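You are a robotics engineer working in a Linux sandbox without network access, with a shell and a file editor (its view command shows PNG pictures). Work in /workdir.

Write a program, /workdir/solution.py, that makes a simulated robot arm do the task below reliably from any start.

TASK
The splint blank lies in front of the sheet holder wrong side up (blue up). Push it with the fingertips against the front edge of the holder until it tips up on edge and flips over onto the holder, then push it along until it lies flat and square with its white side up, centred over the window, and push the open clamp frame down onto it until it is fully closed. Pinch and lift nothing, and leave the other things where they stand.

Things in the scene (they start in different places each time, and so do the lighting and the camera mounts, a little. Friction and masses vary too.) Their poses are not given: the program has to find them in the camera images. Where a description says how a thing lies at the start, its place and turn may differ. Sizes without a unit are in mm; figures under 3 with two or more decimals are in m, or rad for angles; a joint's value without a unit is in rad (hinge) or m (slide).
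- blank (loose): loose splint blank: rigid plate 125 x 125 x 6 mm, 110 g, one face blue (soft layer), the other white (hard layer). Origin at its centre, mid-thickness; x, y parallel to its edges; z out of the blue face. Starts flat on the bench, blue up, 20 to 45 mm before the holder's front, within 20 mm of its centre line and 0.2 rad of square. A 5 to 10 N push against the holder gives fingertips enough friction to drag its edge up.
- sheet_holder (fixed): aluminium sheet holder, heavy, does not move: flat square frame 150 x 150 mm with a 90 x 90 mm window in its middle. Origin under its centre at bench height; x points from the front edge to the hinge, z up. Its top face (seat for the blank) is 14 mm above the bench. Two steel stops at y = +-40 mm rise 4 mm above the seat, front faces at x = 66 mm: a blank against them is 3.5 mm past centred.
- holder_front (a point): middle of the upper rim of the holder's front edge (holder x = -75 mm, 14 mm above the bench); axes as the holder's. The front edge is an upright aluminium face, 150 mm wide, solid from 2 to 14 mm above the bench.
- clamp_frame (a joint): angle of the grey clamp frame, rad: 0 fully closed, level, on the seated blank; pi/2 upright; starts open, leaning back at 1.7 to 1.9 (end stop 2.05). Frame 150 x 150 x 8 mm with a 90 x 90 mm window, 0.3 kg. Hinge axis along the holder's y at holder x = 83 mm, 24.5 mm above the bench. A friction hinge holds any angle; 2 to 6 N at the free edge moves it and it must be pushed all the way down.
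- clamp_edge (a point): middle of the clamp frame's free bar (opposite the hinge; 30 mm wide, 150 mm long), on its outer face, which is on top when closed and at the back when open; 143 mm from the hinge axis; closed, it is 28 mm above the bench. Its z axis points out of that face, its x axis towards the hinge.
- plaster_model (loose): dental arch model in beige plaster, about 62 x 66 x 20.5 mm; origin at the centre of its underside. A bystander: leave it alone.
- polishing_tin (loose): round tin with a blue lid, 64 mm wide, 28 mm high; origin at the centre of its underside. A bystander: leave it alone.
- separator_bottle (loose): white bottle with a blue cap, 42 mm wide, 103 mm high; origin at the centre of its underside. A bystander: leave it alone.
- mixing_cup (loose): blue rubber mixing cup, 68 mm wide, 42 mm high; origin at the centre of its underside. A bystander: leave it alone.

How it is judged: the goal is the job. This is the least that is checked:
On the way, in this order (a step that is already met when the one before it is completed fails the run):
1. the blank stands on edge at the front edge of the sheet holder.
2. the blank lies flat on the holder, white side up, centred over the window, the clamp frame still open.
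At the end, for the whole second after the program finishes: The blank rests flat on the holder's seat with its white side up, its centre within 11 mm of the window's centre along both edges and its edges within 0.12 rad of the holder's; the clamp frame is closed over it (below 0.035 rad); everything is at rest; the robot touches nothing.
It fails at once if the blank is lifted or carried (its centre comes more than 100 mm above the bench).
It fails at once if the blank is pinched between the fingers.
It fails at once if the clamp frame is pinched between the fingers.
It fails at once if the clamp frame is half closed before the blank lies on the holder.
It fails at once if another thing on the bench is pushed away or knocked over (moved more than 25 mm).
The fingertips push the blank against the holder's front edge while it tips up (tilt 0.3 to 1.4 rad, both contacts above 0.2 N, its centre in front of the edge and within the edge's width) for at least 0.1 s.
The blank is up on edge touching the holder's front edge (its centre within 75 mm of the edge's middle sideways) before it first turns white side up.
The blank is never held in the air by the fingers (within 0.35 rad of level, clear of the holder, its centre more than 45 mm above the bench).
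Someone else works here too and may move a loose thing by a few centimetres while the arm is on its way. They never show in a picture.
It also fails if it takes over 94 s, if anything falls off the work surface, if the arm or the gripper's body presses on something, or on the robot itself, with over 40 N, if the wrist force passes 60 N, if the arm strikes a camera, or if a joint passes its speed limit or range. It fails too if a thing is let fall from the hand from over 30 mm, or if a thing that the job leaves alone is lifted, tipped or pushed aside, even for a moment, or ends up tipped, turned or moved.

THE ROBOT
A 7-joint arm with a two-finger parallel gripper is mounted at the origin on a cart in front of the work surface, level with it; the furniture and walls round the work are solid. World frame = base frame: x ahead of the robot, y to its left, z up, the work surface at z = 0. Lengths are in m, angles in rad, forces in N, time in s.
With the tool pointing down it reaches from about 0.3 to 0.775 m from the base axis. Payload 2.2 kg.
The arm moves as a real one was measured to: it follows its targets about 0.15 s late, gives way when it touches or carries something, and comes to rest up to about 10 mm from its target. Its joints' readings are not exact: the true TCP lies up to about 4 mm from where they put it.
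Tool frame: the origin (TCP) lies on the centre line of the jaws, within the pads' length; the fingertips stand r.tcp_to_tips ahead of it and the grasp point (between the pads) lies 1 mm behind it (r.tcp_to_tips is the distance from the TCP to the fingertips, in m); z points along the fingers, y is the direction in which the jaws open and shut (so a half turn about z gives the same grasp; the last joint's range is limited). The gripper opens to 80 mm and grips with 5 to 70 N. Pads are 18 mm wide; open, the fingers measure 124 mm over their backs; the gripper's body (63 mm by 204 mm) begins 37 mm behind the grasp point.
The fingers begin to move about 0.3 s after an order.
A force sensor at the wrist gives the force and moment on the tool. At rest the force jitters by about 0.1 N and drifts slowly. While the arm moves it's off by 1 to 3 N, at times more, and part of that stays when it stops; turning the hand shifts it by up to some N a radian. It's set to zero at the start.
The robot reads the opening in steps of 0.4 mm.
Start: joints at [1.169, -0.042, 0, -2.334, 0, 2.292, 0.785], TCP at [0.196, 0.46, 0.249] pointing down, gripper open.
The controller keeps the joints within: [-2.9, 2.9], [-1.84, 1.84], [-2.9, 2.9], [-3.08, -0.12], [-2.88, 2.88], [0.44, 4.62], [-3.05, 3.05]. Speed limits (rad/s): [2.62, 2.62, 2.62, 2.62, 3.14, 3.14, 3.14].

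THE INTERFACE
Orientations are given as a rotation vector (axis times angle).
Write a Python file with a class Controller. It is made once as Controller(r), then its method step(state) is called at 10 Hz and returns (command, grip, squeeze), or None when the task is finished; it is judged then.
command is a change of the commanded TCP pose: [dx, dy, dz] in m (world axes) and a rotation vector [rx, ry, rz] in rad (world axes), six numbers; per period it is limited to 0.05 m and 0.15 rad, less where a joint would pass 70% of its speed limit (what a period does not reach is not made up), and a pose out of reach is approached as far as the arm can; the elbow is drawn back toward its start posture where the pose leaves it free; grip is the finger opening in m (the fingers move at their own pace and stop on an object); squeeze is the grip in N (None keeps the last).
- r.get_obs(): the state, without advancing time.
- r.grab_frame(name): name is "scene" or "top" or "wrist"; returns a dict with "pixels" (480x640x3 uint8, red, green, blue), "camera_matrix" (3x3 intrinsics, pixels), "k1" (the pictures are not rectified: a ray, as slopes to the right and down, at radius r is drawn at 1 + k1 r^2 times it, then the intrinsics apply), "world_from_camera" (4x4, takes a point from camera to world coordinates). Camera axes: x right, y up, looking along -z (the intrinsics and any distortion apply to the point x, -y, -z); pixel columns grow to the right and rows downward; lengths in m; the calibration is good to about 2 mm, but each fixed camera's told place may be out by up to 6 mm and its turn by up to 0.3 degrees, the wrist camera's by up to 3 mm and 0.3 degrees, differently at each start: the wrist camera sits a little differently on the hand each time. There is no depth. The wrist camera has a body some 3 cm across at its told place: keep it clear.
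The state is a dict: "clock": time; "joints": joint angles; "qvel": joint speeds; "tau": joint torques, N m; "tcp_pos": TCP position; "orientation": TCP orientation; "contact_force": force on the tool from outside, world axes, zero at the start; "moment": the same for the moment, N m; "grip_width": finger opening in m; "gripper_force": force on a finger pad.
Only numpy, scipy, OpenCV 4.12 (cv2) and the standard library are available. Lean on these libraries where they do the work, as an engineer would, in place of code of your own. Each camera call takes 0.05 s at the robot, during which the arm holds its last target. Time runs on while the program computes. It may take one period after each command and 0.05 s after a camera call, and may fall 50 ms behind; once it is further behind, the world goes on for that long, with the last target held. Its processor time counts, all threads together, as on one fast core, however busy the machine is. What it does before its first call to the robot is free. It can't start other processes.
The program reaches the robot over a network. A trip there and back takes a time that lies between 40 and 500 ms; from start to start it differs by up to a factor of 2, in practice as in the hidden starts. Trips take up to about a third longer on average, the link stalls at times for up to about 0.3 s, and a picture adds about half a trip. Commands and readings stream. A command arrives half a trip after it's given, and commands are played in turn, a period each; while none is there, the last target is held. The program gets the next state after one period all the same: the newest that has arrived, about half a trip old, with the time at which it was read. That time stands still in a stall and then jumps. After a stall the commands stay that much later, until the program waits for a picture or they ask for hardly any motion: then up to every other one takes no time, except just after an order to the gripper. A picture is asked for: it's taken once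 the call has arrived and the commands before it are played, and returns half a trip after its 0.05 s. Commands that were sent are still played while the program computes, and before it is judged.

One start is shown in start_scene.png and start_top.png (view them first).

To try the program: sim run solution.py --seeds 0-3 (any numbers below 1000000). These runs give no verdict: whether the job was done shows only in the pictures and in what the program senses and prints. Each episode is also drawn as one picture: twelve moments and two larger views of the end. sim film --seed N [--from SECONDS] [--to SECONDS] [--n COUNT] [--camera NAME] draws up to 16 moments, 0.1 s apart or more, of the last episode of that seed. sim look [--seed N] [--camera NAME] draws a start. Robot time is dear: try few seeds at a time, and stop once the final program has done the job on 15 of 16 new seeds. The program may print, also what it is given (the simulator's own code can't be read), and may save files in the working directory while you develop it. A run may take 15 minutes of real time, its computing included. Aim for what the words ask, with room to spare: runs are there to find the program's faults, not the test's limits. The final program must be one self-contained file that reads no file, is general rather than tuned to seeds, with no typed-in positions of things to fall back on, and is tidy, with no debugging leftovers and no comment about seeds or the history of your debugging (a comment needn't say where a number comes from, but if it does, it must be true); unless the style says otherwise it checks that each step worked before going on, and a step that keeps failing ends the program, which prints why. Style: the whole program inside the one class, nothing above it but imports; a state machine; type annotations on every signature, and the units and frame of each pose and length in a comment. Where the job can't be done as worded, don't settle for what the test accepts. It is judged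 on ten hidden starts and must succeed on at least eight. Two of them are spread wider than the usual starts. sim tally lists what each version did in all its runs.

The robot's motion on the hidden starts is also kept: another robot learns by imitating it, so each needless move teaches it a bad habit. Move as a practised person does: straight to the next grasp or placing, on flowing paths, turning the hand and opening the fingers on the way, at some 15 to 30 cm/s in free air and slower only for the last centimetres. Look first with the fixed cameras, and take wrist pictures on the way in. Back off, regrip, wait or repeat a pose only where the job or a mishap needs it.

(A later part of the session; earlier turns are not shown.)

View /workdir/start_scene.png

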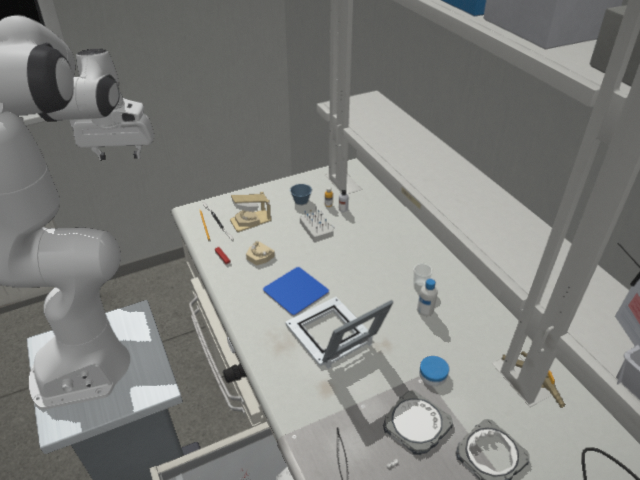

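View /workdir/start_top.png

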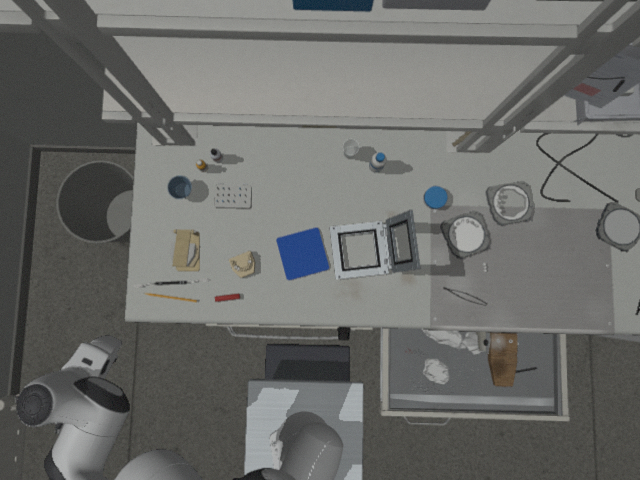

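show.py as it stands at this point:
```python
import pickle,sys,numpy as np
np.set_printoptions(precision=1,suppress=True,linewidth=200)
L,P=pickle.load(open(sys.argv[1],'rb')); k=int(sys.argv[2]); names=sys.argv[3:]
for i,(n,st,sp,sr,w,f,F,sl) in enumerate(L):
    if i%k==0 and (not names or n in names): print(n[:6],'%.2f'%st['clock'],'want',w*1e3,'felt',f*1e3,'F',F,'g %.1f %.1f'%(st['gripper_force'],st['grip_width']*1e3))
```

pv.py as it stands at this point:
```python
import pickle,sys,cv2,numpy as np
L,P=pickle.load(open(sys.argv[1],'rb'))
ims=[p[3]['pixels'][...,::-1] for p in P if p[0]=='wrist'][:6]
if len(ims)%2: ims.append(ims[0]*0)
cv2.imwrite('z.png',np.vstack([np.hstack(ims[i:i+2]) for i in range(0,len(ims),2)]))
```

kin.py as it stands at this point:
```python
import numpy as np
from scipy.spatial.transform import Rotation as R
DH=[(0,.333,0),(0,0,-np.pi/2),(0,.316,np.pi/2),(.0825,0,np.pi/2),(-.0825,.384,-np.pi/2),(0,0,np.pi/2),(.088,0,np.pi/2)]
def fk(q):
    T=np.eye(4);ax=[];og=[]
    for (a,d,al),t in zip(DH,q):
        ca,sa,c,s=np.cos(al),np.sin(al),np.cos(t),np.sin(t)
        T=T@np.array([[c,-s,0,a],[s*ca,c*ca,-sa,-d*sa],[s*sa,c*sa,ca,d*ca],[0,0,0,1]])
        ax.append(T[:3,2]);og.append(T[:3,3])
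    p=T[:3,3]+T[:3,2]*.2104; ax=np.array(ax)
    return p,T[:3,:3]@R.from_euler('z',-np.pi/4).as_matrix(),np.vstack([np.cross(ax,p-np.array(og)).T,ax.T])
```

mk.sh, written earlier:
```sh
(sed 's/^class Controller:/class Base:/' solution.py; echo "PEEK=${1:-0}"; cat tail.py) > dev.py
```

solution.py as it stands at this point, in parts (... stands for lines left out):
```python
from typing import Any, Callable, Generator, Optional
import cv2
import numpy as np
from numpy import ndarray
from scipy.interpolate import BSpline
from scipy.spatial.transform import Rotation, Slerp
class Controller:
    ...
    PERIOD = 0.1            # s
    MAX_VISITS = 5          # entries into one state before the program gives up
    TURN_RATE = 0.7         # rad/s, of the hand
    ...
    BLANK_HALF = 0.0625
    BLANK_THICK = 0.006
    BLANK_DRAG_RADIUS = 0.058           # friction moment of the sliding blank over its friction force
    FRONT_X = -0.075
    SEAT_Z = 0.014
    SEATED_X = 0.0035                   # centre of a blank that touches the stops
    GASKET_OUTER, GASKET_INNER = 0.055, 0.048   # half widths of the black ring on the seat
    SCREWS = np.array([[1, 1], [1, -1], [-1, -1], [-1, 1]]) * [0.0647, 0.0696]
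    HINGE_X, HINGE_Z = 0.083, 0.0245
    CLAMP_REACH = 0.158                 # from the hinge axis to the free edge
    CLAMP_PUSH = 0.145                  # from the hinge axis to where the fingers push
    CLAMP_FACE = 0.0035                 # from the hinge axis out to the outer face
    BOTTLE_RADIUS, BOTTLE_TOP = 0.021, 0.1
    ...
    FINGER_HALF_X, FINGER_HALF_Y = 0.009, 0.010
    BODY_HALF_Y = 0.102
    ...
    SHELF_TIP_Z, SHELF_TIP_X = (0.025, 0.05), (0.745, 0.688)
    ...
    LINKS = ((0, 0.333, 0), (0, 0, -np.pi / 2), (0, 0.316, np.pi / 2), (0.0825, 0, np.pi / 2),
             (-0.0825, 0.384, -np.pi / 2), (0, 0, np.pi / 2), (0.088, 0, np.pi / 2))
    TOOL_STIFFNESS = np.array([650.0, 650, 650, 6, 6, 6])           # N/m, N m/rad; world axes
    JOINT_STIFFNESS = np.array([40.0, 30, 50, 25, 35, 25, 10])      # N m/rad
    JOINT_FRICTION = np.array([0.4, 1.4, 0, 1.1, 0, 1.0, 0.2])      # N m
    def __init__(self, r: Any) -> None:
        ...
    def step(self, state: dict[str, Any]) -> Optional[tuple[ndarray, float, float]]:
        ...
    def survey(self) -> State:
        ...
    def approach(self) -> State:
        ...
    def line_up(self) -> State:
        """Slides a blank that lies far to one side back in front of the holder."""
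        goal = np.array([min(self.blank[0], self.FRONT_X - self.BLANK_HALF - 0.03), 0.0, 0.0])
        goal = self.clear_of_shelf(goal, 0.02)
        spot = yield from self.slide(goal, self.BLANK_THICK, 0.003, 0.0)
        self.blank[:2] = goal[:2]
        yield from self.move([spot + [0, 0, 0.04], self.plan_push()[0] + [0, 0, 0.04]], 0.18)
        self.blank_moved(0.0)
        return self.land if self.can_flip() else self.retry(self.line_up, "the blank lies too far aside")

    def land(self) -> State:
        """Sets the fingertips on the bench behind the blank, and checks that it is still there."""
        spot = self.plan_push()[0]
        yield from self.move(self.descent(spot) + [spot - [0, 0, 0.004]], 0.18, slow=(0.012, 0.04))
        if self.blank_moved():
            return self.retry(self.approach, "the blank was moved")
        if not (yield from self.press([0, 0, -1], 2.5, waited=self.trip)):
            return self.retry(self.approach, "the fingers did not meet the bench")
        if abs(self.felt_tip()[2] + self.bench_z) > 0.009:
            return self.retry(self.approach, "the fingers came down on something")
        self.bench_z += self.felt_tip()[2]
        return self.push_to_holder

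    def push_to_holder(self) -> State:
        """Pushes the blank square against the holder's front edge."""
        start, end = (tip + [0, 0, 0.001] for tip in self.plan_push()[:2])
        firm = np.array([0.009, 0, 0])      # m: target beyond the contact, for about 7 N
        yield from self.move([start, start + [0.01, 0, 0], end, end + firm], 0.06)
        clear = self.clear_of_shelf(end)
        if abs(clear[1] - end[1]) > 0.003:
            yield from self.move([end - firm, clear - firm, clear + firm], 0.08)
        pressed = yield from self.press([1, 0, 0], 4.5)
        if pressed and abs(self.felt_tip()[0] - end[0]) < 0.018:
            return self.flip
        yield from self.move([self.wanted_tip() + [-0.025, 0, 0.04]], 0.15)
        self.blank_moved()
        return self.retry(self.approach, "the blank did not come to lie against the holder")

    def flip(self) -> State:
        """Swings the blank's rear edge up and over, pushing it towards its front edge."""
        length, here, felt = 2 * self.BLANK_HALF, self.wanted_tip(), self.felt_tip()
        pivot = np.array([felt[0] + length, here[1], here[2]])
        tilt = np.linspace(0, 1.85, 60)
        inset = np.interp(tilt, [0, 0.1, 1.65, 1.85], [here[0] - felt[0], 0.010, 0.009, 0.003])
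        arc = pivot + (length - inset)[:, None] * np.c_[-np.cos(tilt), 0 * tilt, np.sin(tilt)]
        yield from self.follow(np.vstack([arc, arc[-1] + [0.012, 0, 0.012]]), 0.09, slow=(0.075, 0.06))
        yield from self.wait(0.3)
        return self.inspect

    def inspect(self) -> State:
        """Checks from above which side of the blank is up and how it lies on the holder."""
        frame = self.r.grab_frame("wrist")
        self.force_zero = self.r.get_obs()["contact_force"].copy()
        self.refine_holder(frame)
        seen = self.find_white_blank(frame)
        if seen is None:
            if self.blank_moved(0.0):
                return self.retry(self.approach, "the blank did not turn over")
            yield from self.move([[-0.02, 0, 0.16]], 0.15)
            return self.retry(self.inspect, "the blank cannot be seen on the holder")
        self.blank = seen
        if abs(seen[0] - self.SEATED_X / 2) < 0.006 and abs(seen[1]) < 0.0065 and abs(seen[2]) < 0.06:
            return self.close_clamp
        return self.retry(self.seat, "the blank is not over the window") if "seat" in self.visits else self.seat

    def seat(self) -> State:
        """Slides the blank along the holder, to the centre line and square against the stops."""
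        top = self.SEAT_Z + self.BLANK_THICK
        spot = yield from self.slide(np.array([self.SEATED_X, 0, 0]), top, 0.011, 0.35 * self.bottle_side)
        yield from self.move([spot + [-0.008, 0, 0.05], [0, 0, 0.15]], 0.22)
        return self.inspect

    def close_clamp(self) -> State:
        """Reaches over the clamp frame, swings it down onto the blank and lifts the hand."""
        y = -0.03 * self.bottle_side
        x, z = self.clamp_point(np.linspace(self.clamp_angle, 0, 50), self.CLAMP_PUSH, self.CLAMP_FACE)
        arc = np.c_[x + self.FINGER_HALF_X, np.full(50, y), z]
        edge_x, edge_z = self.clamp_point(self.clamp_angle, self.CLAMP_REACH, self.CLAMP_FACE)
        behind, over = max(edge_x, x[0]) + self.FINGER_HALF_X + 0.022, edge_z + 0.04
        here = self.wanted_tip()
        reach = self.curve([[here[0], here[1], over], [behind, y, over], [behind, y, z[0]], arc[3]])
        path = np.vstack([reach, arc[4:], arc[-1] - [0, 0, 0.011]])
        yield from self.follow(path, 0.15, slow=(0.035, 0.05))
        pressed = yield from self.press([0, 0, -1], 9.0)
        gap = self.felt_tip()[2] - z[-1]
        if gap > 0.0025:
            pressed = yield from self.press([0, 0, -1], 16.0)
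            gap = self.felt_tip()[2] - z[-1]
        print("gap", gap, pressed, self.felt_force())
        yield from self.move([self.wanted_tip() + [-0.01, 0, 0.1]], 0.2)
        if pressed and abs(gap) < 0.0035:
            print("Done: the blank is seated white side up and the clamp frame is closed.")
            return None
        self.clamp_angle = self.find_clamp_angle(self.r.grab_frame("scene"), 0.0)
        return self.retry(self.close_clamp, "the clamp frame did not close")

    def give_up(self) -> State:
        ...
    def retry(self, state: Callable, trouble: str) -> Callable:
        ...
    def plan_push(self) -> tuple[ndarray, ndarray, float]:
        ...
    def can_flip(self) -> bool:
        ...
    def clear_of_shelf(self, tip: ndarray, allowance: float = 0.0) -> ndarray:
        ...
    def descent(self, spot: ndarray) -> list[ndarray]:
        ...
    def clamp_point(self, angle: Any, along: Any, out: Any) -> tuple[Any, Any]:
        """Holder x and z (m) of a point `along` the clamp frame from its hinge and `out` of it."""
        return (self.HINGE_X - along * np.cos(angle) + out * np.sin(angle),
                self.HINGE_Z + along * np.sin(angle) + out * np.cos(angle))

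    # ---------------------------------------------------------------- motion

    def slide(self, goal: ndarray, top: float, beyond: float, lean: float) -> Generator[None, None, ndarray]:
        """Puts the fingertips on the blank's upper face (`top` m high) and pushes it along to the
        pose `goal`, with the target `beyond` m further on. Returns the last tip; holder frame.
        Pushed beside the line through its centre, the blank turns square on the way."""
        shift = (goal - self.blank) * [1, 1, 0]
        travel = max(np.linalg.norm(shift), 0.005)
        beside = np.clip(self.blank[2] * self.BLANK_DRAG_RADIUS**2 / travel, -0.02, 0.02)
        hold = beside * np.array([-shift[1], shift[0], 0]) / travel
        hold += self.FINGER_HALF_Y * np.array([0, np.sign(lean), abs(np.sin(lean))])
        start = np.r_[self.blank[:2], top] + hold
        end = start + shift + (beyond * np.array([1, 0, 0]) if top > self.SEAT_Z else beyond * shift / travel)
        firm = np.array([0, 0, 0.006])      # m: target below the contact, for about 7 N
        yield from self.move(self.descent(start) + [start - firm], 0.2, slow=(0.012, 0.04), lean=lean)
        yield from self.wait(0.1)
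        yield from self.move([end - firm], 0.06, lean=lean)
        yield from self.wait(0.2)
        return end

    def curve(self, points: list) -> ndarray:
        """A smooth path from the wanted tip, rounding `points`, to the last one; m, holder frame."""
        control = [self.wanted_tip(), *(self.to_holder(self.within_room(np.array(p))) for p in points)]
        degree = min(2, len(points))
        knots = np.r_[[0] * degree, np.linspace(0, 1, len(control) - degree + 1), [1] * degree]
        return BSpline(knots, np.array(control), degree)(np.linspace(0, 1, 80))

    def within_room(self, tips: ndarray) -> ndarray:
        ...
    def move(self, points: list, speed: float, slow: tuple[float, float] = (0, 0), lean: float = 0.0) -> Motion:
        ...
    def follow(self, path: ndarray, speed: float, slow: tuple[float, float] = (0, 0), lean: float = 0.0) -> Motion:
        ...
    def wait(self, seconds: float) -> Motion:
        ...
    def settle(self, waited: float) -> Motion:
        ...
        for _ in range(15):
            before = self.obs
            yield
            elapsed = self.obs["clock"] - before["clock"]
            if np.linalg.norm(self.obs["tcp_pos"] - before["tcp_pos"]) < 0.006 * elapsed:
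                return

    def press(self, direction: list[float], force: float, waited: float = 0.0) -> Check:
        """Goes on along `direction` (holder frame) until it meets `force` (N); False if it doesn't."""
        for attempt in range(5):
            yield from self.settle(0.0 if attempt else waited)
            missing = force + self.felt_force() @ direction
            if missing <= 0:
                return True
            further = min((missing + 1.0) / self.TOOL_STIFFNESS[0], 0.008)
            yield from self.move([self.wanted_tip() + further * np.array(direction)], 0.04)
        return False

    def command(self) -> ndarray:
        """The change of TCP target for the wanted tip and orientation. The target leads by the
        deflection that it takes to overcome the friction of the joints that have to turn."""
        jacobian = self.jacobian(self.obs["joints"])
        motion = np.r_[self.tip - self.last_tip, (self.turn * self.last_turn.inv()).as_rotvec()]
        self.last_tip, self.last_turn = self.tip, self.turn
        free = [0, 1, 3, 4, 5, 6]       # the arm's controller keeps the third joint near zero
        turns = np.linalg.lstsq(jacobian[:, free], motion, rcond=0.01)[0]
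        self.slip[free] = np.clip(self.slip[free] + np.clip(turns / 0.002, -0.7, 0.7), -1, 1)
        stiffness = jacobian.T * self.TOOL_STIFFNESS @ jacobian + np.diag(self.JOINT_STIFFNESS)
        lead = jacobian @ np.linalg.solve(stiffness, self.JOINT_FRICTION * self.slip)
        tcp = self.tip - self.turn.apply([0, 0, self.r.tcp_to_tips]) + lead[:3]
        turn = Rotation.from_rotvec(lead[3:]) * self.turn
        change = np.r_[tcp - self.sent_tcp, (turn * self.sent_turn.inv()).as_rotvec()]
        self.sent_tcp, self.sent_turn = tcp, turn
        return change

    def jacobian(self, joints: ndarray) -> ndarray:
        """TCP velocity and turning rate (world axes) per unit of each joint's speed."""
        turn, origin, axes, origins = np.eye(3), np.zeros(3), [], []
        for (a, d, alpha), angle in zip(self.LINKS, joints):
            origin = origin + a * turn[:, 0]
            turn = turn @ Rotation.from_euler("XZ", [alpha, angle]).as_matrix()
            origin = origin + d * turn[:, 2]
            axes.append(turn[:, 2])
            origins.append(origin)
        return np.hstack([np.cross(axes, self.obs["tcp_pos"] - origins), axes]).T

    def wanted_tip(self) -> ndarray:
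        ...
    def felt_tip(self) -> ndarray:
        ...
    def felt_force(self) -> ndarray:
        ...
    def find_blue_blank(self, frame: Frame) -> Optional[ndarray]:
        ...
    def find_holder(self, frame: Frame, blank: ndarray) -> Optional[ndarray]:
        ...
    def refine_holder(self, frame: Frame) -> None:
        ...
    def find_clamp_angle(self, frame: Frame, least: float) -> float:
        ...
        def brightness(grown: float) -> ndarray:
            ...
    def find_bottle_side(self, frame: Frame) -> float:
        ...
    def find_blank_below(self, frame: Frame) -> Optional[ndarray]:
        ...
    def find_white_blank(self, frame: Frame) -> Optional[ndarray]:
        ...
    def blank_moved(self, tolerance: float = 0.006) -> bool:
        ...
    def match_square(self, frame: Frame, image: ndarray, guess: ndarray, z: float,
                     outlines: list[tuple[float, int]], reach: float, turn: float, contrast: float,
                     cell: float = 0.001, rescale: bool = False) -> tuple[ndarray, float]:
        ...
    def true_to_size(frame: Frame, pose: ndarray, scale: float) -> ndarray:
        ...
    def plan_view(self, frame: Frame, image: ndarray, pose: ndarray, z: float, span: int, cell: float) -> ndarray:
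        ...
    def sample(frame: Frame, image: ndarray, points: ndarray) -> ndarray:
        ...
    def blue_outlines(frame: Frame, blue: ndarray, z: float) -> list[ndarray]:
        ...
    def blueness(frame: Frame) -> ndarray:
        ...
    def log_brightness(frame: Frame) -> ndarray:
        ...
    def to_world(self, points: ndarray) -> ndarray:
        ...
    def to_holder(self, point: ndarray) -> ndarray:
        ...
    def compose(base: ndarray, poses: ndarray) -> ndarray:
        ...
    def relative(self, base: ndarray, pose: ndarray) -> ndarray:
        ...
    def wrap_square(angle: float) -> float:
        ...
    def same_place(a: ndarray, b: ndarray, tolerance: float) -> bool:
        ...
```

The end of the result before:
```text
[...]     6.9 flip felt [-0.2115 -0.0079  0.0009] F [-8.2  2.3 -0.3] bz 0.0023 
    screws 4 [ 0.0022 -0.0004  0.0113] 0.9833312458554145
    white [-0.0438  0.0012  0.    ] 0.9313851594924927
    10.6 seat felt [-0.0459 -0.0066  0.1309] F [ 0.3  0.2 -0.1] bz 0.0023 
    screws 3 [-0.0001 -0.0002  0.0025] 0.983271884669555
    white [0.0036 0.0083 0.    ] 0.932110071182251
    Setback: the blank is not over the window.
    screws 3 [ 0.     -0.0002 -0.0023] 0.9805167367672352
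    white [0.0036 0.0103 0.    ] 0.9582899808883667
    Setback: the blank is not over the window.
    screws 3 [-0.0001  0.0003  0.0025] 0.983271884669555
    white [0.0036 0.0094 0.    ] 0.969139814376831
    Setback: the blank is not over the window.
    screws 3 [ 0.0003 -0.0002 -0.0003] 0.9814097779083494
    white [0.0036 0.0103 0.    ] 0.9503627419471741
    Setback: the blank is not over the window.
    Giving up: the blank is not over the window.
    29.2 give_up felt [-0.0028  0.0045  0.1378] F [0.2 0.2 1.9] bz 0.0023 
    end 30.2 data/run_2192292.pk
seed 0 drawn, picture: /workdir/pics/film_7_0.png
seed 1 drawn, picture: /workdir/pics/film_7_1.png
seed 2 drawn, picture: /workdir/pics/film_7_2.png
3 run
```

```bash
cd /workdir; python3 show.py data/run_2192292.pk 2 seat | head -45; echo; python3 show.py data/run_2192009.pk 2 land push_to_holder flip seat close_clamp; python3 pv.py data/run_2192292.pk
```

View /workdir/pics/film_7_1.png

```text
seat 10.62 want [-43.2  -6.9 127.9] felt [-45.9  -6.6 130.9] F [ 0.3  0.2 -0.1] g 0.0 0.4
seat 11.01 want [-43.4  -1.7 112.8] felt [-45.8  -6.9 130.8] F [0.3 0.  0.2] g 0.0 0.4
seat 11.20 want [-43.7   7.2  83.6] felt [-45.6  -7.9 126.4] F [-0.1  0.2  1.8] g 0.0 0.4
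seat 11.40 want [-43.8  11.2  50.7] felt [-45.8  -3.8 102.9] F [1.4 0.1 1.4] g 0.0 0.4
seat 11.60 want [-43.8  11.2  31.9] felt [-46.3   3.3  68. ] F [ 0.6 -0.2 -0.3] g 0.0 0.4
seat 11.80 want [-43.8  11.2  23.7] felt [-45.5   5.1  37.1] F [ 0.5 -1.3  0.2] g 0.0 0.4
seat 12.00 want [-43.8  11.2  17.4] felt [-45.2   6.2  23.7] F [ 0.4 -2.8  5.8] g 3.5 0.4
seat 12.21 want [-42.6  11.2  17.4] felt [-45.2   7.5  23.8] F [ 0.6 -1.5  6.8] g 3.4 0.4
seat 12.41 want [-34.7  11.   17.4] felt [-45.1   7.5  23.9] F [-0.1 -2.5  7.8] g 3.8 0.4
seat 12.61 want [-23.2  10.8  17.4] felt [-44.    7.6  24. ] F [-1.3 -0.6  5.5] g 2.7 0.4
seat 12.80 want [-11.8  10.6  17.4] felt [-33.5  10.6  24. ] F [-2.5 -0.2  6.5] g 2.9 0.4
seat 13.00 want [-0.4 10.3 17.4] felt [-20.4  12.6  23.9] F [-1.1 -0.   6.1] g 3.1 0.4
seat 13.20 want [10.2 10.1 17.4] felt [-9.7 12.5 23.9] F [-1.4  0.5  6. ] g 3.1 0.4
seat 13.40 want [14.5 10.  17.4] felt [ 1.2 12.2 23.9] F [-2.8  0.6  6.2] g 3.0 0.4
seat 13.61 want [14.5 10.  17.4] felt [ 3.5 12.3 23.9] F [-5.7 -0.4  6.5] g 3.2 0.4
seat 13.81 want [13.1  9.9 27.2] felt [ 5.2 12.3 23.8] F [-6.  -0.5  6.9] g 3.3 0.4
seat 14.00 want [ 9.7  9.1 53.7] felt [ 5.1 12.5 23.9] F [-5.1 -2.3  6.6] g 3.3 0.4
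seat 14.20 want [ 5.2  6.2 94.4] felt [ 9.9 13.5 29.8] F [ 1.4 -0.7 -0.9] g 0.0 0.4
seat 14.41 want [  1.8   2.6 129.1] felt [ 7.9 16.4 64.5] F [ 1.8  0.8 -1. ] g 0.0 0.4
seat 14.60 want [  0.2   0.4 147.1] felt [  0.   13.  109.6] F [-0.3 -0.7  1.8] g 0.0 0.4
seat 14.81 want [  0.2   0.9 147.5] felt [ -2.9   5.3 142.4] F [-0.4  0.5  0.3] g 0.0 0.4
seat 15.18 want [  1.1   5.2 132.2] felt [ -3.6   0.9 151.6] F [-0.7  0.1 -0.6] g 0.0 0.4
seat 15.38 want [  2.5  12.7 102.5] felt [ -3.1  -0.4 146.4] F [-1.2 -0.5  1.2] g 0.0 0.4
seat 15.58 want [ 3.6 18.3 65.6] felt [ -1.9   3.4 120.1] F [-0.4 -0.   0.1] g 0.0 0.4
seat 15.78 want [ 3.6 18.3 39.5] felt [-0.2  9.8 84.8] F [-1.2  0.2  1.3] g 0.0 0.4
seat 15.98 want [ 3.6 18.3 27.6] felt [ 2.5 11.9 49.3] F [ 0.8  0.8 -1.1] g 0.0 0.4
seat 16.18 want [ 3.6 18.3 20. ] felt [ 2.5 12.4 28.4] F [-0.  -0.7 -1.4] g 0.0 0.4
seat 16.38 want [ 3.6 18.3 17.4] felt [ 2.5 14.3 24. ] F [ 0.  -0.8  3.1] g 1.4 0.4
seat 16.58 want [ 6.1 16.4 17.4] felt [ 2.4 14.6 23.9] F [-0.1 -2.   7.9] g 4.1 0.4
seat 16.78 want [12.  11.9 17.4] felt [ 2.6 14.6 24. ] F [-0.8 -0.8  6. ] g 3.2 0.4
seat 16.98 want [14.5 10.  17.4] felt [ 3.  14.2 24.1] F [-4.   2.4  3.6] g 2.1 0.4
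seat 17.18 want [14.5 10.  17.4] felt [ 3.9 13.5 24.1] F [-4.9  1.9  4.9] g 2.7 0.4
seat 17.38 want [13.1  9.9 27.2] felt [ 5.9 12.6 24.1] F [-6.3  2.3  5.8] g 3.0 0.4
seat 17.58 want [ 9.7  9.1 53.7] felt [ 6.6 12.6 24.4] F [-3.1  1.3  2.7] g 1.4 0.4
seat 17.78 want [ 5.2  6.2 94.4] felt [10.8  8.3 29.8] F [ 0.1 -1.  -2.6] g 0.0 0.4
seat 17.98 want [  1.8   2.6 129.1] felt [ 8.8 10.3 63.1] F [-0.4 -0.3  0.2] g 0.0 0.4
seat 18.18 want [  0.2   0.4 147.1] felt [  0.6   8.3 108.9] F [0.9 2.9 0.3] g 0.0 0.4
seat 18.38 want [  0.1   1.  147.5] felt [ -3.    4.7 141.1] F [1.4 1.3 0.6] g 0.0 0.4
seat 18.78 want [  1.    5.7 132.3] felt [ -3.8   1.  151.5] F [ 0.2  0.1 -0.2] g 0.0 0.4
seat 18.97 want [  2.5  14.1 102.7] felt [ -3.4  -0.2 147. ] F [-0.2  0.1  0.1] g 0.0 0.4
seat 19.18 want [ 3.6 20.3 65.8] felt [ -2.1   3.7 121. ] F [ 0.6 -0.3 -0.9] g 0.0 0.4
seat 19.38 want [ 3.6 20.3 39.6] felt [ -1.    8.9 107.9] F [-0.2 -0.   0.2] g 0.0 0.4
seat 19.57 want [ 3.6 20.3 27.6] felt [ 1.1 12.7 75.5] F [ 1.1  0.7 -1.6] g 0.0 0.4
seat 19.78 want [ 3.6 20.3 20. ] felt [ 2.5 13.5 36.7] F [ 1.2 -0.6 -0.8] g 0.0 0.4
seat 19.98 want [ 3.6 20.3 17.4] felt [ 2.8 15.7 23.8] F [ 0.3 -2.7  4.1] g 3.0 0.4

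land 3.02 want [-266.5  -15.4  101.7] felt [-266.   -15.1  106.6] F [-0.1  0.9  0. ] g 0.0 0.4
land 3.23 want [-262.6  -14.2   79.5] felt [-267.1  -14.9  106.5] F [-0.8  1.1  0.1] g 0.0 0.4
land 3.42 want [-258.   -12.7   45.5] felt [-264.   -15.3   95.9] F [-1.   2.1  1. ] g 0.0 0.4
land 3.62 want [-257.7  -12.6   18.9] felt [-258.5  -16.9   67.5] F [-0.2  0.9 -1.3] g 0.0 0.4
land 3.83 want [-257.7  -12.6    6.4] felt [-255.2  -17.3   32.8] F [-0.1  0.8 -1. ] g 0.0 0.4
land 4.03 want [-257.7  -12.6   -1.6] felt [-256.8  -15.7    9.6] F [-1.3 -0.5 -1. ] g 0.0 0.4
land 4.22 want [-257.7  -12.6   -4. ] felt [-257.4  -14.2    1.7] F [ 0.3 -7.4  9.4] g 4.7 0.4
push_t 4.59 want [-257.6  -12.6   -4.4] felt [-257.4  -14.3    0. ] F [ 1.  -8.6 16.7] g 8.5 0.4
push_t 4.79 want [-253.3  -12.6    1. ] felt [-257.4  -14.3    0. ] F [ 0.8 -7.8 14.7] g 7.3 0.4
push_t 4.99 want [-242.2  -12.2    1. ] felt [-257.3  -14.3    0.3] F [-1.7 -1.5  2.1] g 1.0 0.4
push_t 5.19 want [-231.   -11.7    1. ] felt [-248.9  -13.7    1. ] F [-0.6  0.8  1. ] g 0.0 0.4
push_t 5.39 want [-219.9  -11.1    1. ] felt [-235.9  -13.7    0.9] F [-0.9 -0.1 -0.6] g 0.2 0.4
push_t 5.59 want [-208.8  -10.7    1. ] felt [-225.9  -13.2    0.6] F [-1.6  1.1 -0.2] g 0.2 0.4
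push_t 5.79 want [-201.2  -10.5    1. ] felt [-214.6  -12.7    0.6] F [-1.2  0.6 -0.6] g 0.2 0.4
push_t 5.98 want [-200.   -10.5    1. ] felt [-209.2  -12.6    0.6] F [-5.8  0.1 -0.3] g 2.7 0.4
push_t 6.19 want [-200.   -10.5    1. ] felt [-209.1  -12.6    0.7] F [-7.3  0.6 -0.4] g 3.3 0.4
flip 6.39 want [-199.4  -10.5    6.2] felt [-209.1  -12.7    0.7] F [-7.3  0.3 -0.1] g 3.2 0.4
flip 6.59 want [-197.7  -10.5   18.9] felt [-209.   -12.5    1.2] F [-7.5 -1.2 -1. ] g 3.4 0.4
flip 6.79 want [-193.8  -10.5   36. ] felt [-208.9  -12.2    7.9] F [-7.7 -1.8 -1.7] g 3.4 0.4
flip 6.99 want [-187.2  -10.5   52.3] felt [-207.1  -10.2   24.8] F [-7.7 -1.4  0. ] g 3.5 0.4
flip 7.19 want [-178.3  -10.5   67.5] felt [-202.1   -9.6   44.1] F [-8.5 -1.5  1.3] g 3.6 0.4
flip 7.39 want [-167.1  -10.5   81.1] felt [-194.4   -9.3   61.6] F [-7.  -1.4  2.8] g 3.8 0.4
flip 7.59 want [-154.   -10.5   92.9] felt [-184.2   -9.1   77.5] F [-7.2 -1.2  3.8] g 3.9 0.4
flip 7.79 want [-139.3  -10.5  102.6] felt [-171.5   -8.9   91.8] F [-5.7 -1.6  6.4] g 3.9 0.4
flip 7.99 want [-123.3  -10.5  109.9] felt [-156.6   -8.7  103.7] F [-5.8 -0.5  7.3] g 3.8 0.4
flip 8.19 want [-108.4  -10.5  114.2] felt [-139.8   -8.9  113.1] F [-5.2  0.8  5.8] g 3.7 0.4
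flip 8.39 want [-96.8 -10.5 116.2] felt [-121.8   -8.6  119.8] F [-2.2 -0.1  7.5] g 3.6 0.4
flip 8.59 want [-85.1 -10.5 116.9] felt [-107.2   -8.4  123. ] F [-2.2 -0.3  6. ] g 3.3 0.4
flip 8.79 want [-73.4 -10.5 116.9] felt [-95.4  -8.6 124.4] F [-0.9  1.8  4. ] g 2.2 0.4
flip 8.99 want [-61.7 -10.5 118.2] felt [-83.4  -8.6 124.5] F [-0.7  0.   6.5] g 3.4 0.4
flip 9.19 want [-50.1 -10.5 118.6] felt [-70.7  -8.3 123.7] F [0.1 0.8 5.7] g 2.6 0.4
flip 9.39 want [-42.2 -10.5 126.6] felt [-58.4  -8.4 121.7] F [0.  0.5 1.8] g 1.2 0.4
flip 9.59 want [-38.4 -10.5 130.3] felt [-48.6  -9.1 121. ] F [-0.9  0.5 -0. ] g 0.0 0.4
flip 9.79 want [-38.4 -10.5 130.3] felt [-42.1  -7.  126.7] F [0.2 0.7 0.9] g 0.0 0.4
seat 9.99 want [-41.9  -9.4 127.8] felt [-43.6  -7.  130.8] F [ 0.  -0.3 -0.1] g 0.0 0.4
seat 10.40 want [-41.6  -5.8 112. ] felt [-43.6  -7.3 130.8] F [-0.2  0.2 -0.2] g 0.0 0.4
seat 10.60 want [-41.3   0.3  81.6] felt [-44.1  -8.4 126.7] F [0.3 0.8 0.7] g 0.0 0.4
seat 10.80 want [-41.1   3.   47.9] felt [-45.2  -6.8 102.3] F [-1.8 -1.3 -0.1] g 0.0 0.4
seat 11.00 want [-41.1   3.   28.7] felt [-45.3  -2.6  67.1] F [ 1.3 -0.3  0.5] g 0.0 0.4
seat 11.20 want [-41.1   3.   20.4] felt [-44.3  -0.4  35.3] F [-0.5 -0.2 -0.2] g 0.0 0.4
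seat 11.40 want [-41.1   3.   14. ] felt [-43.6   1.5  21.4] F [ 0.2  0.5 -0.9] g 0.0 0.4
seat 11.60 want [-39.8   3.   14. ] felt [-43.4   2.6  20.2] F [-0.6 -1.8  6.2] g 3.0 0.4
seat 11.80 want [-31.2   2.5  14. ] felt [-43.3   2.7  20.2] F [-0.9 -2.   7.6] g 3.9 0.4
seat 12.00 want [-19.3   1.8  14. ] felt [-41.    3.4  20.2] F [-1.4  0.2  5.4] g 2.9 0.4
seat 12.20 want [-7.3  1.2 14. ] felt [-28.7   4.1  20.2] F [-2.4  0.1  6.2] g 2.8 0.4
seat 12.40 want [ 4.6  0.5 14. ] felt [-15.8   3.7  20.2] F [-1.1  0.3  6.6] g 3.0 0.4
seat 12.60 want [13.2  0.1 14. ] felt [-4.5  3.1 20.3] F [-2.2  0.2  6.3] g 2.9 0.4
seat 12.80 want [14.5  0.  14. ] felt [ 1.8  2.6 20.3] F [-6.1  0.1  6.1] g 2.9 0.4
seat 13.00 want [14.1 -0.  16.9] felt [ 5.   2.6 20.3] F [-5.9 -0.1  7. ] g 3.4 0.4
seat 13.20 want [11.6  0.  35.4] felt [ 5.5  2.6 20.3] F [-5.8 -0.4  6.8] g 3.4 0.4
seat 13.40 want [ 7.4  0.  71.1] felt [ 7.6  2.5 21.5] F [ 0.2 -0.3 -1.2] g 0.0 0.4
seat 13.59 want [  3.2   0.  112.7] felt [ 9.9  5.4 42. ] F [ 1.  -0.9 -1.6] g 0.0 0.4
seat 13.80 want [  0.8  -0.  139.9] felt [ 6.6  7.2 88.7] F [ 1.8  0.3 -0.3] g 0.0 0.4
seat 14.00 want [  0.   0. 150.] felt [  1.1   4.6 130. ] F [ 0.5 -0.1  0.9] g 0.0 0.4
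close_ 14.36 want [  0.3   0.5 158.5] felt [ -1.9   0.4 152.1] F [-0.5  0.3 -0.9] g 0.0 0.4
close_ 14.56 want [  3.7   0.4 178.1] felt [ -2.1  -0.2 152. ] F [-1.   0.2 -1.9] g 0.0 0.4
close_ 14.76 want [ 18.5   0.4 202.7] felt [ -1.3   2.9 163.4] F [-0.9  1.3 -2. ] g 0.0 0.4
close_ 14.96 want [ 44.5   0.3 216.5] felt [  4.7   5.7 188.5] F [-0.4 -0.  -1.8] g 0.0 0.4
close_ 15.16 want [ 74.    0.2 219.6] felt [ 26.2   2.8 212.5] F [-0.6  0.1 -0.3] g 0.0 0.4
close_ 15.36 want [103.7   0.1 218. ] felt [ 54.2  -1.6 222.3] F [ 0.3  0.5 -0.7] g 0.0 0.4
close_ 15.55 want [132.2   0.  210.3] felt [ 82.6  -1.7 220.3] F [-0.9 -0.2 -1. ] g 0.0 0.4
close_ 15.76 want [143.    0.  185.5] felt [114.1  -1.5 215.2] F [-1.4  0.8 -2.4] g 0.0 0.4
close_ 15.96 want [120.2  -0.  169.5] felt [138.4  -4.  202.2] F [0.9 0.2 0.7] g 0.0 0.4
close_ 16.15 want [ 90.5   0.  169.5] felt [138.1  -2.4 173.5] F [ 0.4  0.  -1.9] g 0.0 0.4
close_ 16.36 want [ 61.   -0.  166.2] felt [112.    2.6 162.9] F [ 2.5 -2.3 -0.5] g 1.6 0.4
close_ 16.56 want [ 32.8   0.  156.9] felt [ 78.2   2.8 165.1] F [ 2.3  0.6 -5. ] g 1.4 0.4
close_ 16.76 want [  7.1  -0.  142.1] felt [ 48.5   2.8 160.1] F [ 2.   1.3 -1.7] g 1.2 0.4
close_ 16.96 want [-15.    0.  122.4] felt [ 21.2   2.5 149.4] F [2.4 2.5 0.6] g 1.1 0.4
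close_ 17.16 want [-32.7   0.   98.5] felt [ -4.4   0.  134.8] F [ 0.3  2.5 -0.4] g 0.9 0.4
close_ 17.36 want [-44.8   0.   72.6] felt [-25.3  -0.7 113.7] F [ 1.6  2.  -1.3] g 0.8 0.4
close_ 17.55 want [-49.9   0.   54.6] felt [-40.8  -1.4  89.1] F [-1.   2.5 -1.2] g 0.7 0.4
close_ 17.76 want [-51.6  -0.   44.5] felt [-50.5  -2.3  63.8] F [-0.9  1.6 -0.1] g 0.6 0.4
close_ 17.96 want [-52.7  -0.   34.6] felt [-53.6  -2.9  49.3] F [-1.   1.7 -0.8] g 0.6 0.4
close_ 18.16 want [-53.   -0.   24.7] felt [-54.7  -2.9  41.6] F [-1.   0.1  0.3] g 0.6 0.4
close_ 18.36 want [-53.  -0.  17.] felt [-55.6  -2.8  31.2] F [-0.9 -0.3  0.2] g 0.6 0.4
close_ 18.56 want [-53.  -0.  17.] felt [-55.5  -2.2  28.2] F [-2.6 -8.1 15.1] g 8.3 0.4
close_ 18.76 want [-53.3  -0.   19.5] felt [-55.5  -2.2  28.2] F [-2.4 -7.9 14.8] g 8.0 0.4
close_ 18.96 want [-54.9  -0.   35.7] felt [-55.5  -2.2  28.2] F [-2.4 -7.6 14.9] g 8.1 0.4
close_ 19.15 want [-58.  -0.  67.] felt [-55.5  -2.   28.7] F [ 0.1  0.3 -1.6] g 0.1 0.4
close_ 19.36 want [-61.1  -0.   98.3] felt [-57.1   2.7  42.4] F [-0.3  0.3 -3. ] g 0.0 0.4
close_ 19.56 want [-62.7  -0.  114.5] felt [-59.9   6.6  80.6] F [-0.1  1.1 -1.6] g 0.0 0.4
close_ 19.76 want [-63.  -0. 117.] felt [-63.1   3.1 110.7] F [0.1 1.1 0.2] g 0.0 0.4
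```

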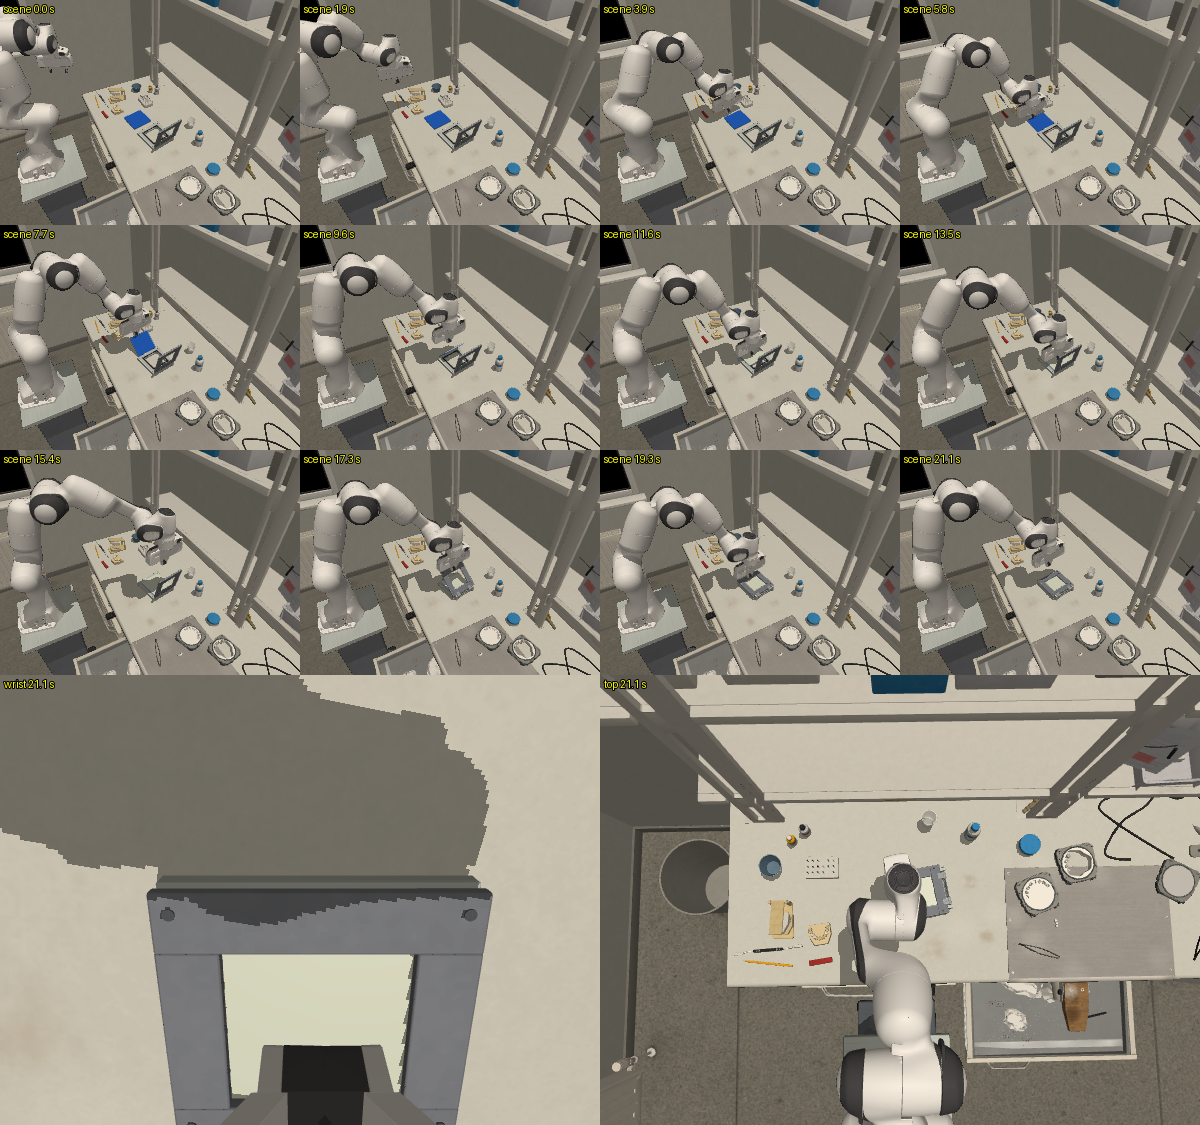

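```bash
cd /workdir; cat > fit2.py <<'E'
from kin import *
import pickle,sys,glob
from scipy.optimize import least_squares
np.set_printoptions(precision=2,suppress=True,linewidth=200)
for fn in sorted(glob.glob('data/run_*.pk')):
    L,P=pickle.load(open(fn,'rb'))
    rows=[]
    for i in range(4,len(L)):
        s=L[i][1]
        if abs(L[i][1]['clock']-L[i-4][1]['clock']-.4)>.03: continue
        c,q=L[i-2][2:4]
        p,M,J=fk(s['joints'])
        if np.linalg.norm(J[:3]@s['qvel'])>.1: continue
        e=np.r_[s['tcp_pos']-c,(R.from_rotvec(s['orientation'])*R.from_rotvec(q).inv()).as_rotvec()]
        rows.append((J,e,s['qvel'],np.r_[s['contact_force'],s['moment']]))
    def res(x):
        kx,kr,ks=x[:3]; f=x[3:10]; lag=x[10]; b=x[11:18]
        Kq=np.array([40,30,50,25,35,25,10])*ks; out=[]
        for J,e,qd,F in rows:
            e2=e+lag*J@qd
            W=np.diag(1/Kq); dq=W@J.T@np.linalg.solve(J@W@J.T,e2)
            tau=J.T@(F-np.r_[[kx]*3,[kr]*3]*e2)-Kq*dq+b
            out+=list(np.where(abs(qd)>.012,tau-f*np.sign(qd),np.sign(tau)*np.maximum(abs(tau)-f,0)))
        return np.r_[out,b*4]
    o=least_squares(res,np.r_[600,10,1,[1]*7,.1,[0]*7],loss='soft_l1',f_scale=.2,x_scale=np.r_[400,15,1,[1]*7,.1,[1]*7],max_nfev=25)
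    print(fn,len(rows),o.x,np.sqrt(np.mean(o.fun**2)))
    J=fk([l for l in L if l[0]=='seat'][20][1]['joints'])[2]
    for kx,kr,ks in [(650,6,1),o.x[:3]]:
        print((J@np.linalg.solve(J.T@np.diag([kx]*3+[kr]*3)@J+ks*np.diag([40,30,50,25,35,25,10]),J.T))[:3,:3].ravel()*1e3)
E
python3 fit2.py
```

```text
data/run_2187068.pk 171 [571.91  -0.55   0.99   0.98   1.93   1.68   1.22   0.64   1.03   0.21   0.1   -0.01   0.64   0.77  -0.38  -0.15   0.1    0.01] 0.6159068143393905
[ 1.1   0.03  0.26  0.03  1.41 -0.03  0.26 -0.03  1.24]
[ 1.27  0.04  0.33  0.04  1.61 -0.03  0.33 -0.03  1.38]
data/run_2192009.pk 93 [546.35  12.22   0.84   0.4    1.19   1.07   1.27   0.6    1.21   0.42   0.08  -0.25   0.77   0.11  -0.1   -0.01  -0.17   0.05] 0.5556379710755522
[ 1.15  0.02  0.26  0.02  1.39 -0.02  0.26 -0.02  1.18]
[ 1.32  0.03  0.28  0.03  1.64 -0.03  0.28 -0.03  1.4 ]
data/run_2192226.pk 158 [508.75  15.43   0.3    0.82   1.87   2.05   0.6    0.48   0.76   0.3    0.06  -0.19   0.39   0.42  -0.57  -0.11   0.24   0.07] 0.7940907665976664
[ 1.04  0.05  0.29  0.05  1.41 -0.04  0.29 -0.04  1.23]
[ 1.55  0.04  0.17  0.04  1.86 -0.03  0.17 -0.03  1.75]
data/run_2192292.pk 154 [512.07  13.93   0.21   0.49   1.11   1.04   0.4    0.37   0.64   0.24   0.07  -0.02   1.26   0.45  -0.61  -0.01   0.03   0.01] 0.8622743594738762
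[ 1.08  0.08  0.28  0.08  1.39 -0.07  0.28 -0.07  1.21]
[ 1.67  0.05  0.12  0.05  1.86 -0.03  0.12 -0.03  1.77]
```

```bash
cd /workdir; python3 - <<'E'
s=open('solution.py').read()
a=s.index("    def slide("); b=s.index("    def curve(")
s=s[:a]+'''    def slide(self, goal: ndarray, top: float, stop: bool, lean: float) -> Check:
        """Puts the fingertips on the blank's upper face (`top` m high) and pushes it along to the
        pose `goal` (holder frame); with `stop`, straight along x at the end and firmly against
        what is there. Pushed beside the line through its centre, the blank turns square on the
        way. False if the fingers do not meet the blank."""
        shift = (goal - self.blank) * [1, 1, 0]
        run_in = np.array([0.008 * stop, 0, 0])
        travel = max(np.linalg.norm(shift + run_in), 0.005)
        heading = (shift + run_in) / travel
        beside = np.clip(self.blank[2] * self.BLANK_DRAG_RADIUS**2 / travel, -0.02, 0.02)
        lowest_corner = self.FINGER_HALF_Y * np.array([0, np.sign(lean), abs(np.sin(lean))])
        start = np.r_[self.blank[:2], top] + beside * np.cross([0, 0, 1], heading) + lowest_corner
        down = self.give([0, 0, -5.0])
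        yield from self.move(self.descent(start) + [start + down], 0.2, slow=(0.012, 0.04), lean=lean)
        touched = yield from self.press([0, 0, -1], 2.5, lean=lean)
        if not touched or abs(self.felt_tip()[2] - start[2]) > 0.008:
            return False
        end = self.felt_tip() + shift + self.give(2.0 * heading + [0, 0, -6.0])
        yield from self.move([end - run_in, end - run_in / 2, end + run_in], 0.06, lean=lean)
        yield from self.wait(0.1)
        return True

'''+s[b:]
a=s.index("        spot = yield from self.slide(goal, self.BLANK_THICK"); b=s.index("        self.blank_moved(0.0)\n        return self.land if")
s=s[:a]+'''        if (yield from self.slide(goal, self.BLANK_THICK, False, 0.0)):
            self.blank = goal
        yield from self.move([self.wanted_tip() + [0, 0, 0.04], self.plan_push()[0] + [0, 0, 0.04]], 0.18)
'''+s[b:]
a=s.index("        top = self.SEAT_Z + self.BLANK_THICK\n        spot"); b=s.index("        return self.inspect\n\n    def close")
s=s[:a]+'''        goal, top = np.array([self.SEATED_X, 0, 0]), self.SEAT_Z + self.BLANK_THICK
        yield from self.slide(goal, top, True, 0.35 * self.bottle_side)
        yield from self.move([self.wanted_tip() + [-0.012, 0, 0.04], [0, 0, 0.15]], 0.22)
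'''+s[b:]
s=s.replace("force: float, waited: float = 0.0) -> Check:","force: float, waited: float = 0.0, lean: float = 0.0) -> Check:")
s=s.replace("""            further = min((missing + 1.0) / self.TOOL_STIFFNESS[0], 0.008)
            yield from self.move([self.wanted_tip() + further * np.array(direction)], 0.04)
""","""            further = self.give(min(missing + 1.0, 6.0) * np.array(direction))
            yield from self.move([self.wanted_tip() + further], 0.04, lean=lean)
""")
s=s.replace("""        stiffness = jacobian.T * self.TOOL_STIFFNESS @ jacobian + np.diag(self.JOINT_STIFFNESS)
        lead = jacobian @ np.linalg.solve(stiffness, self.JOINT_FRICTION * self.slip)
""","""        lead = self.deflection(jacobian, self.JOINT_FRICTION * self.slip)
""")
s=s.replace("""    def jacobian(""","""    def give(self, force: Any) -> ndarray:
        \"\"\"How far (m) the target must lie beyond a contact to exert `force` (N); holder axes.\"\"\"
        axes, jacobian = Rotation.from_euler("z", self.holder[2]), self.jacobian(self.obs["joints"])
        return axes.inv().apply(self.deflection(jacobian, axes.apply(force) @ jacobian[:3])[:3])

    def deflection(self, jacobian: ndarray, torques: ndarray) -> ndarray:
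        \"\"\"Shift (m) and turn (rad) of the TCP, world axes, under joint `torques` (N m).\"\"\"
        stiffness = jacobian.T * self.TOOL_STIFFNESS @ jacobian + np.diag(self.JOINT_STIFFNESS)
        return jacobian @ np.linalg.solve(stiffness, torques)

    def jacobian(""")
s=s.replace("firm = np.array([0.009, 0, 0])      # m: target beyond the contact, for about 7 N","firm = self.give([6.5, 0, 0])")
s=s.replace("arc[-1] - [0, 0, 0.011]","arc[-1] + self.give([0, 0, -8.0])").replace("self.press([0, 0, -1], 9.0)","self.press([0, 0, -1], 8.0)")
s=s.replace("[spot - [0, 0, 0.004]]","[spot + self.give([0, 0, -3.0])]")
open('solution.py','w').write(s)
E
sh mk.sh 0; sim run dev.py --seeds 2-5
```

```text
seed 2: ran (21.98 s, 0.17 s of it while the program computed)
  peaks (forces smoothed over 0.04 s; joint_speed as a share of its limit): {'wrist_N': 18.82, 'joint_speed': 0.39}
  printed:
    holder [ 0.608  -0.188  -1.7461] 0.7480791211128235
    clamp [1.7] 0.19239843
    bottle -0.011978172199179356 0.13940098945274648 0.011561144143342972
    0.0 survey felt [-0.5651 -0.5195  0.2403] F [0. 0. 0.] bz 0.0000 
    0.5 approach felt [-0.565  -0.5195  0.2403] F [0.1 0.  0.1] bz 0.0000 trip 0.08
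    blue [-0.1597  0.0053 -0.1683] 0.6322392821311951 [-0.1665  0.0075 -0.1683]
    3.4 land felt [-0.2586 -0.0016  0.1205] F [0.7 0.4 0.5] bz 0.0000 
    scene [-0.1666  0.0086 -0.1659] [-0.1665  0.0075 -0.1683]
    5.3 push_to_holder felt [-0.251   0.0101  0.    ] F [ 1.9 -8.2 14.9] bz 0.0023 
    6.9 flip felt [-0.2115 -0.0074  0.0004] F [-8.3  2.3 -0.3] bz 0.0023 
    screws 4 [ 0.0022 -0.0004  0.0113] 0.9833312458554145
    white [-0.0418  0.0022  0.    ] 0.9328808188438416
    10.6 seat felt [-0.0459 -0.0061  0.1305] F [ 0.3  0.1 -0.1] bz 0.0023 
    screws 4 [-0.     -0.0003  0.0019] 0.9832705061465442
    white [ 0.0036 -0.0019  0.    ] 0.9208080768585205
    14.8 close_clamp felt [-0.0035  0.0038  0.1427] F [-0.5  0.7  0.4] bz 0.0023 
    gap -0.0002828449261221451 True [-0.6984 -7.0024 14.1145]
    Done: the blank is seated white side up and the clamp frame is closed.
    end 20.5 data/run_2194131.pk
seed 3: ran (21.45 s, 0.12 s of it while the program computed)
  peaks (forces smoothed over 0.04 s; joint_speed as a share of its limit): {'wrist_N': 20.04, 'joint_speed': 0.36}
  printed:
    holder [ 0.5703 -0.2598 -1.5308] 0.741431474685669
    clamp [1.82] 0.25760022
    bottle -0.09913119872110343 0.17177593772730407 0.0112046729773283
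    0.0 survey felt [-0.7333 -0.3462  0.2403] F [0. 0. 0.] bz 0.0000 
    0.4 approach felt [-0.7333 -0.3462  0.2403] F [ 0.1 -0.1 -0. ] bz 0.0000 trip 0.05
    blue [-0.1844  0.0008 -0.1422] 0.6651269793510437 [-0.1801 -0.0021 -0.1422]
    3.1 land felt [-0.267  -0.0225  0.1195] F [ 0.6 -2.  -1.2] bz 0.0000 
    scene [-0.1805 -0.002  -0.1339] [-0.1801 -0.0021 -0.1422]
    4.9 push_to_holder felt [-0.2658 -0.0113  0.    ] F [ 0.2 -9.2 16.3] bz 0.0017 
    6.6 flip felt [-0.2086 -0.0202  0.0004] F [-5.8 -1.   1. ] bz 0.0017 
    screws 4 [ 0.0031 -0.0018 -0.0075] 0.9908005991175903
    white [-0.0431  0.001   0.    ] 0.880061149597168
    10.3 seat felt [-0.0423 -0.015   0.1305] F [ 0.4 -0.   0.7] bz 0.0017 
    screws 4 [-0.0003 -0.0004  0.0038] 0.9907796704245031
    white [0.0033 0.003  0.    ] 0.8862940073013306
    14.4 close_clamp felt [-0.0037  0.0037  0.1453] F [ 0.5 -0.6  0.9] bz 0.0017 
    gap 0.00018266962267099798 True [-1.9221 -6.6868 15.1295]
    Done: the blank is seated white side up and the clamp frame is closed.
    end 20.1 data/run_2194093.pk
seed 4: ran (21.02 s, 0.07 s of it while the program computed)
  peaks (forces smoothed over 0.04 s; joint_speed as a share of its limit): {'wrist_N': 20.03, 'joint_speed': 0.25}
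  printed:
    holder [ 0.4987 -0.1858 -1.7482] 0.7835866808891296
    clamp [1.8] 0.30000004
    bottle -0.004592935989302436 0.27160503509697154 0.011243299581110477
    0.0 survey felt [-0.5812 -0.4127  0.2403] F [0. 0. 0.] bz 0.0000 
    0.4 approach felt [-0.5812 -0.4127  0.2403] F [-0.2  0.1  0.1] bz 0.0000 trip 0.05
    blue [-0.1649  0.003  -0.1272] 0.6403442025184631 [-0.1661 -0.006  -0.1272]
    2.9 land felt [-0.2552 -0.0394  0.1196] F [-0.3  0.5  0.7] bz 0.0000 
    scene [-0.1658 -0.0062 -0.121 ] [-0.1661 -0.006  -0.1272]
    4.8 push_to_holder felt [-0.2521 -0.0222  0.    ] F [ 2.8 -8.  16.7] bz 0.0015 
    6.3 flip felt [-0.2072 -0.0289  0.0006] F [-4.9  0.6 -0.5] bz 0.0015 
    screws 4 [ 0.004  -0.      0.0162] 0.9731379319476339
    white [-0.0416  0.      0.    ] 0.5738487243652344
    10.0 seat felt [-0.0435 -0.0252  0.1293] F [0.7 0.2 0.1] bz 0.0015 
    screws 4 [-0.0002 -0.0006  0.    ] 0.973973601573654
    white [ 0.0026 -0.006   0.    ] 0.5555052161216736
    14.0 close_clamp felt [-0.0018  0.0021  0.1439] F [ 0.1 -1.8  0.5] bz 0.0015 
    gap 0.00014864611186571688 True [ 0.2578 -6.8686 13.4416]
    Done: the blank is seated white side up and the clamp frame is closed.
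    end 19.7 data/run_2194111.pk
seed 5: ran (21.92 s, 0.15 s of it while the program computed)
  peaks (forces smoothed over 0.04 s; joint_speed as a share of its limit): {'wrist_N': 19.74, 'joint_speed': 0.26}
  printed:
    holder [ 0.5459 -0.2315 -1.66  ] 0.7371881604194641
    clamp [1.66] 0.29822195
    bottle -0.055500367014519256 0.1903760582314179 0.011090545915067196
    0.0 survey felt [-0.6566 -0.4109  0.2403] F [0. 0. 0.] bz 0.0000 
    0.4 approach felt [-0.6566 -0.4109  0.2403] F [-0.1 -0.1 -0.1] bz 0.0000 trip 0.06
    blue [-0.1803  0.0003 -0.1833] 0.6791102290153503 [-0.1801 -0.0038 -0.1833]
    3.0 land felt [-0.27   -0.0288  0.1196] F [ 1.2  1.8 -0.7] bz 0.0000 
    scene [-0.1794 -0.004  -0.1752] [-0.1801 -0.0038 -0.1833]
    4.9 push_to_holder felt [-0.2666 -0.0157  0.    ] F [ 1.9 -8.8 16. ] bz 0.0017 
    7.2 flip felt [-0.2064 -0.0267  0.0003] F [-5.5  0.2 -0.6] bz 0.0017 
    screws 4 [0.0033 0.0008 0.0019] 0.9777612690142269
    white [-0.0419 -0.0016  0.    ] 0.7243572473526001
    10.9 seat felt [-0.0412 -0.0234  0.1305] F [0.1 0.1 0.5] bz 0.0017 
    screws 4 [-0.0003 -0.0005  0.0009] 0.9786554987616453
    white [0.0036 0.0011 0.    ] 0.691131055355072
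    15.0 close_clamp felt [-0.0018  0.002   0.1441] F [-0.9  0.3  0.9] bz 0.0017 
    gap 0.00018478160364017795 True [-0.8589 -6.7061 14.8327]
    Done: the blank is seated white side up and the clamp frame is closed.
    end 20.6 data/run_2194145.pk
seed 2 drawn, picture: /workdir/pics/film_11_2.png
seed 3 drawn, picture: /workdir/pics/film_11_3.png
seed 4 drawn, picture: /workdir/pics/film_11_4.png
seed 5 drawn, picture: /workdir/pics/film_11_5.png
4 run
```

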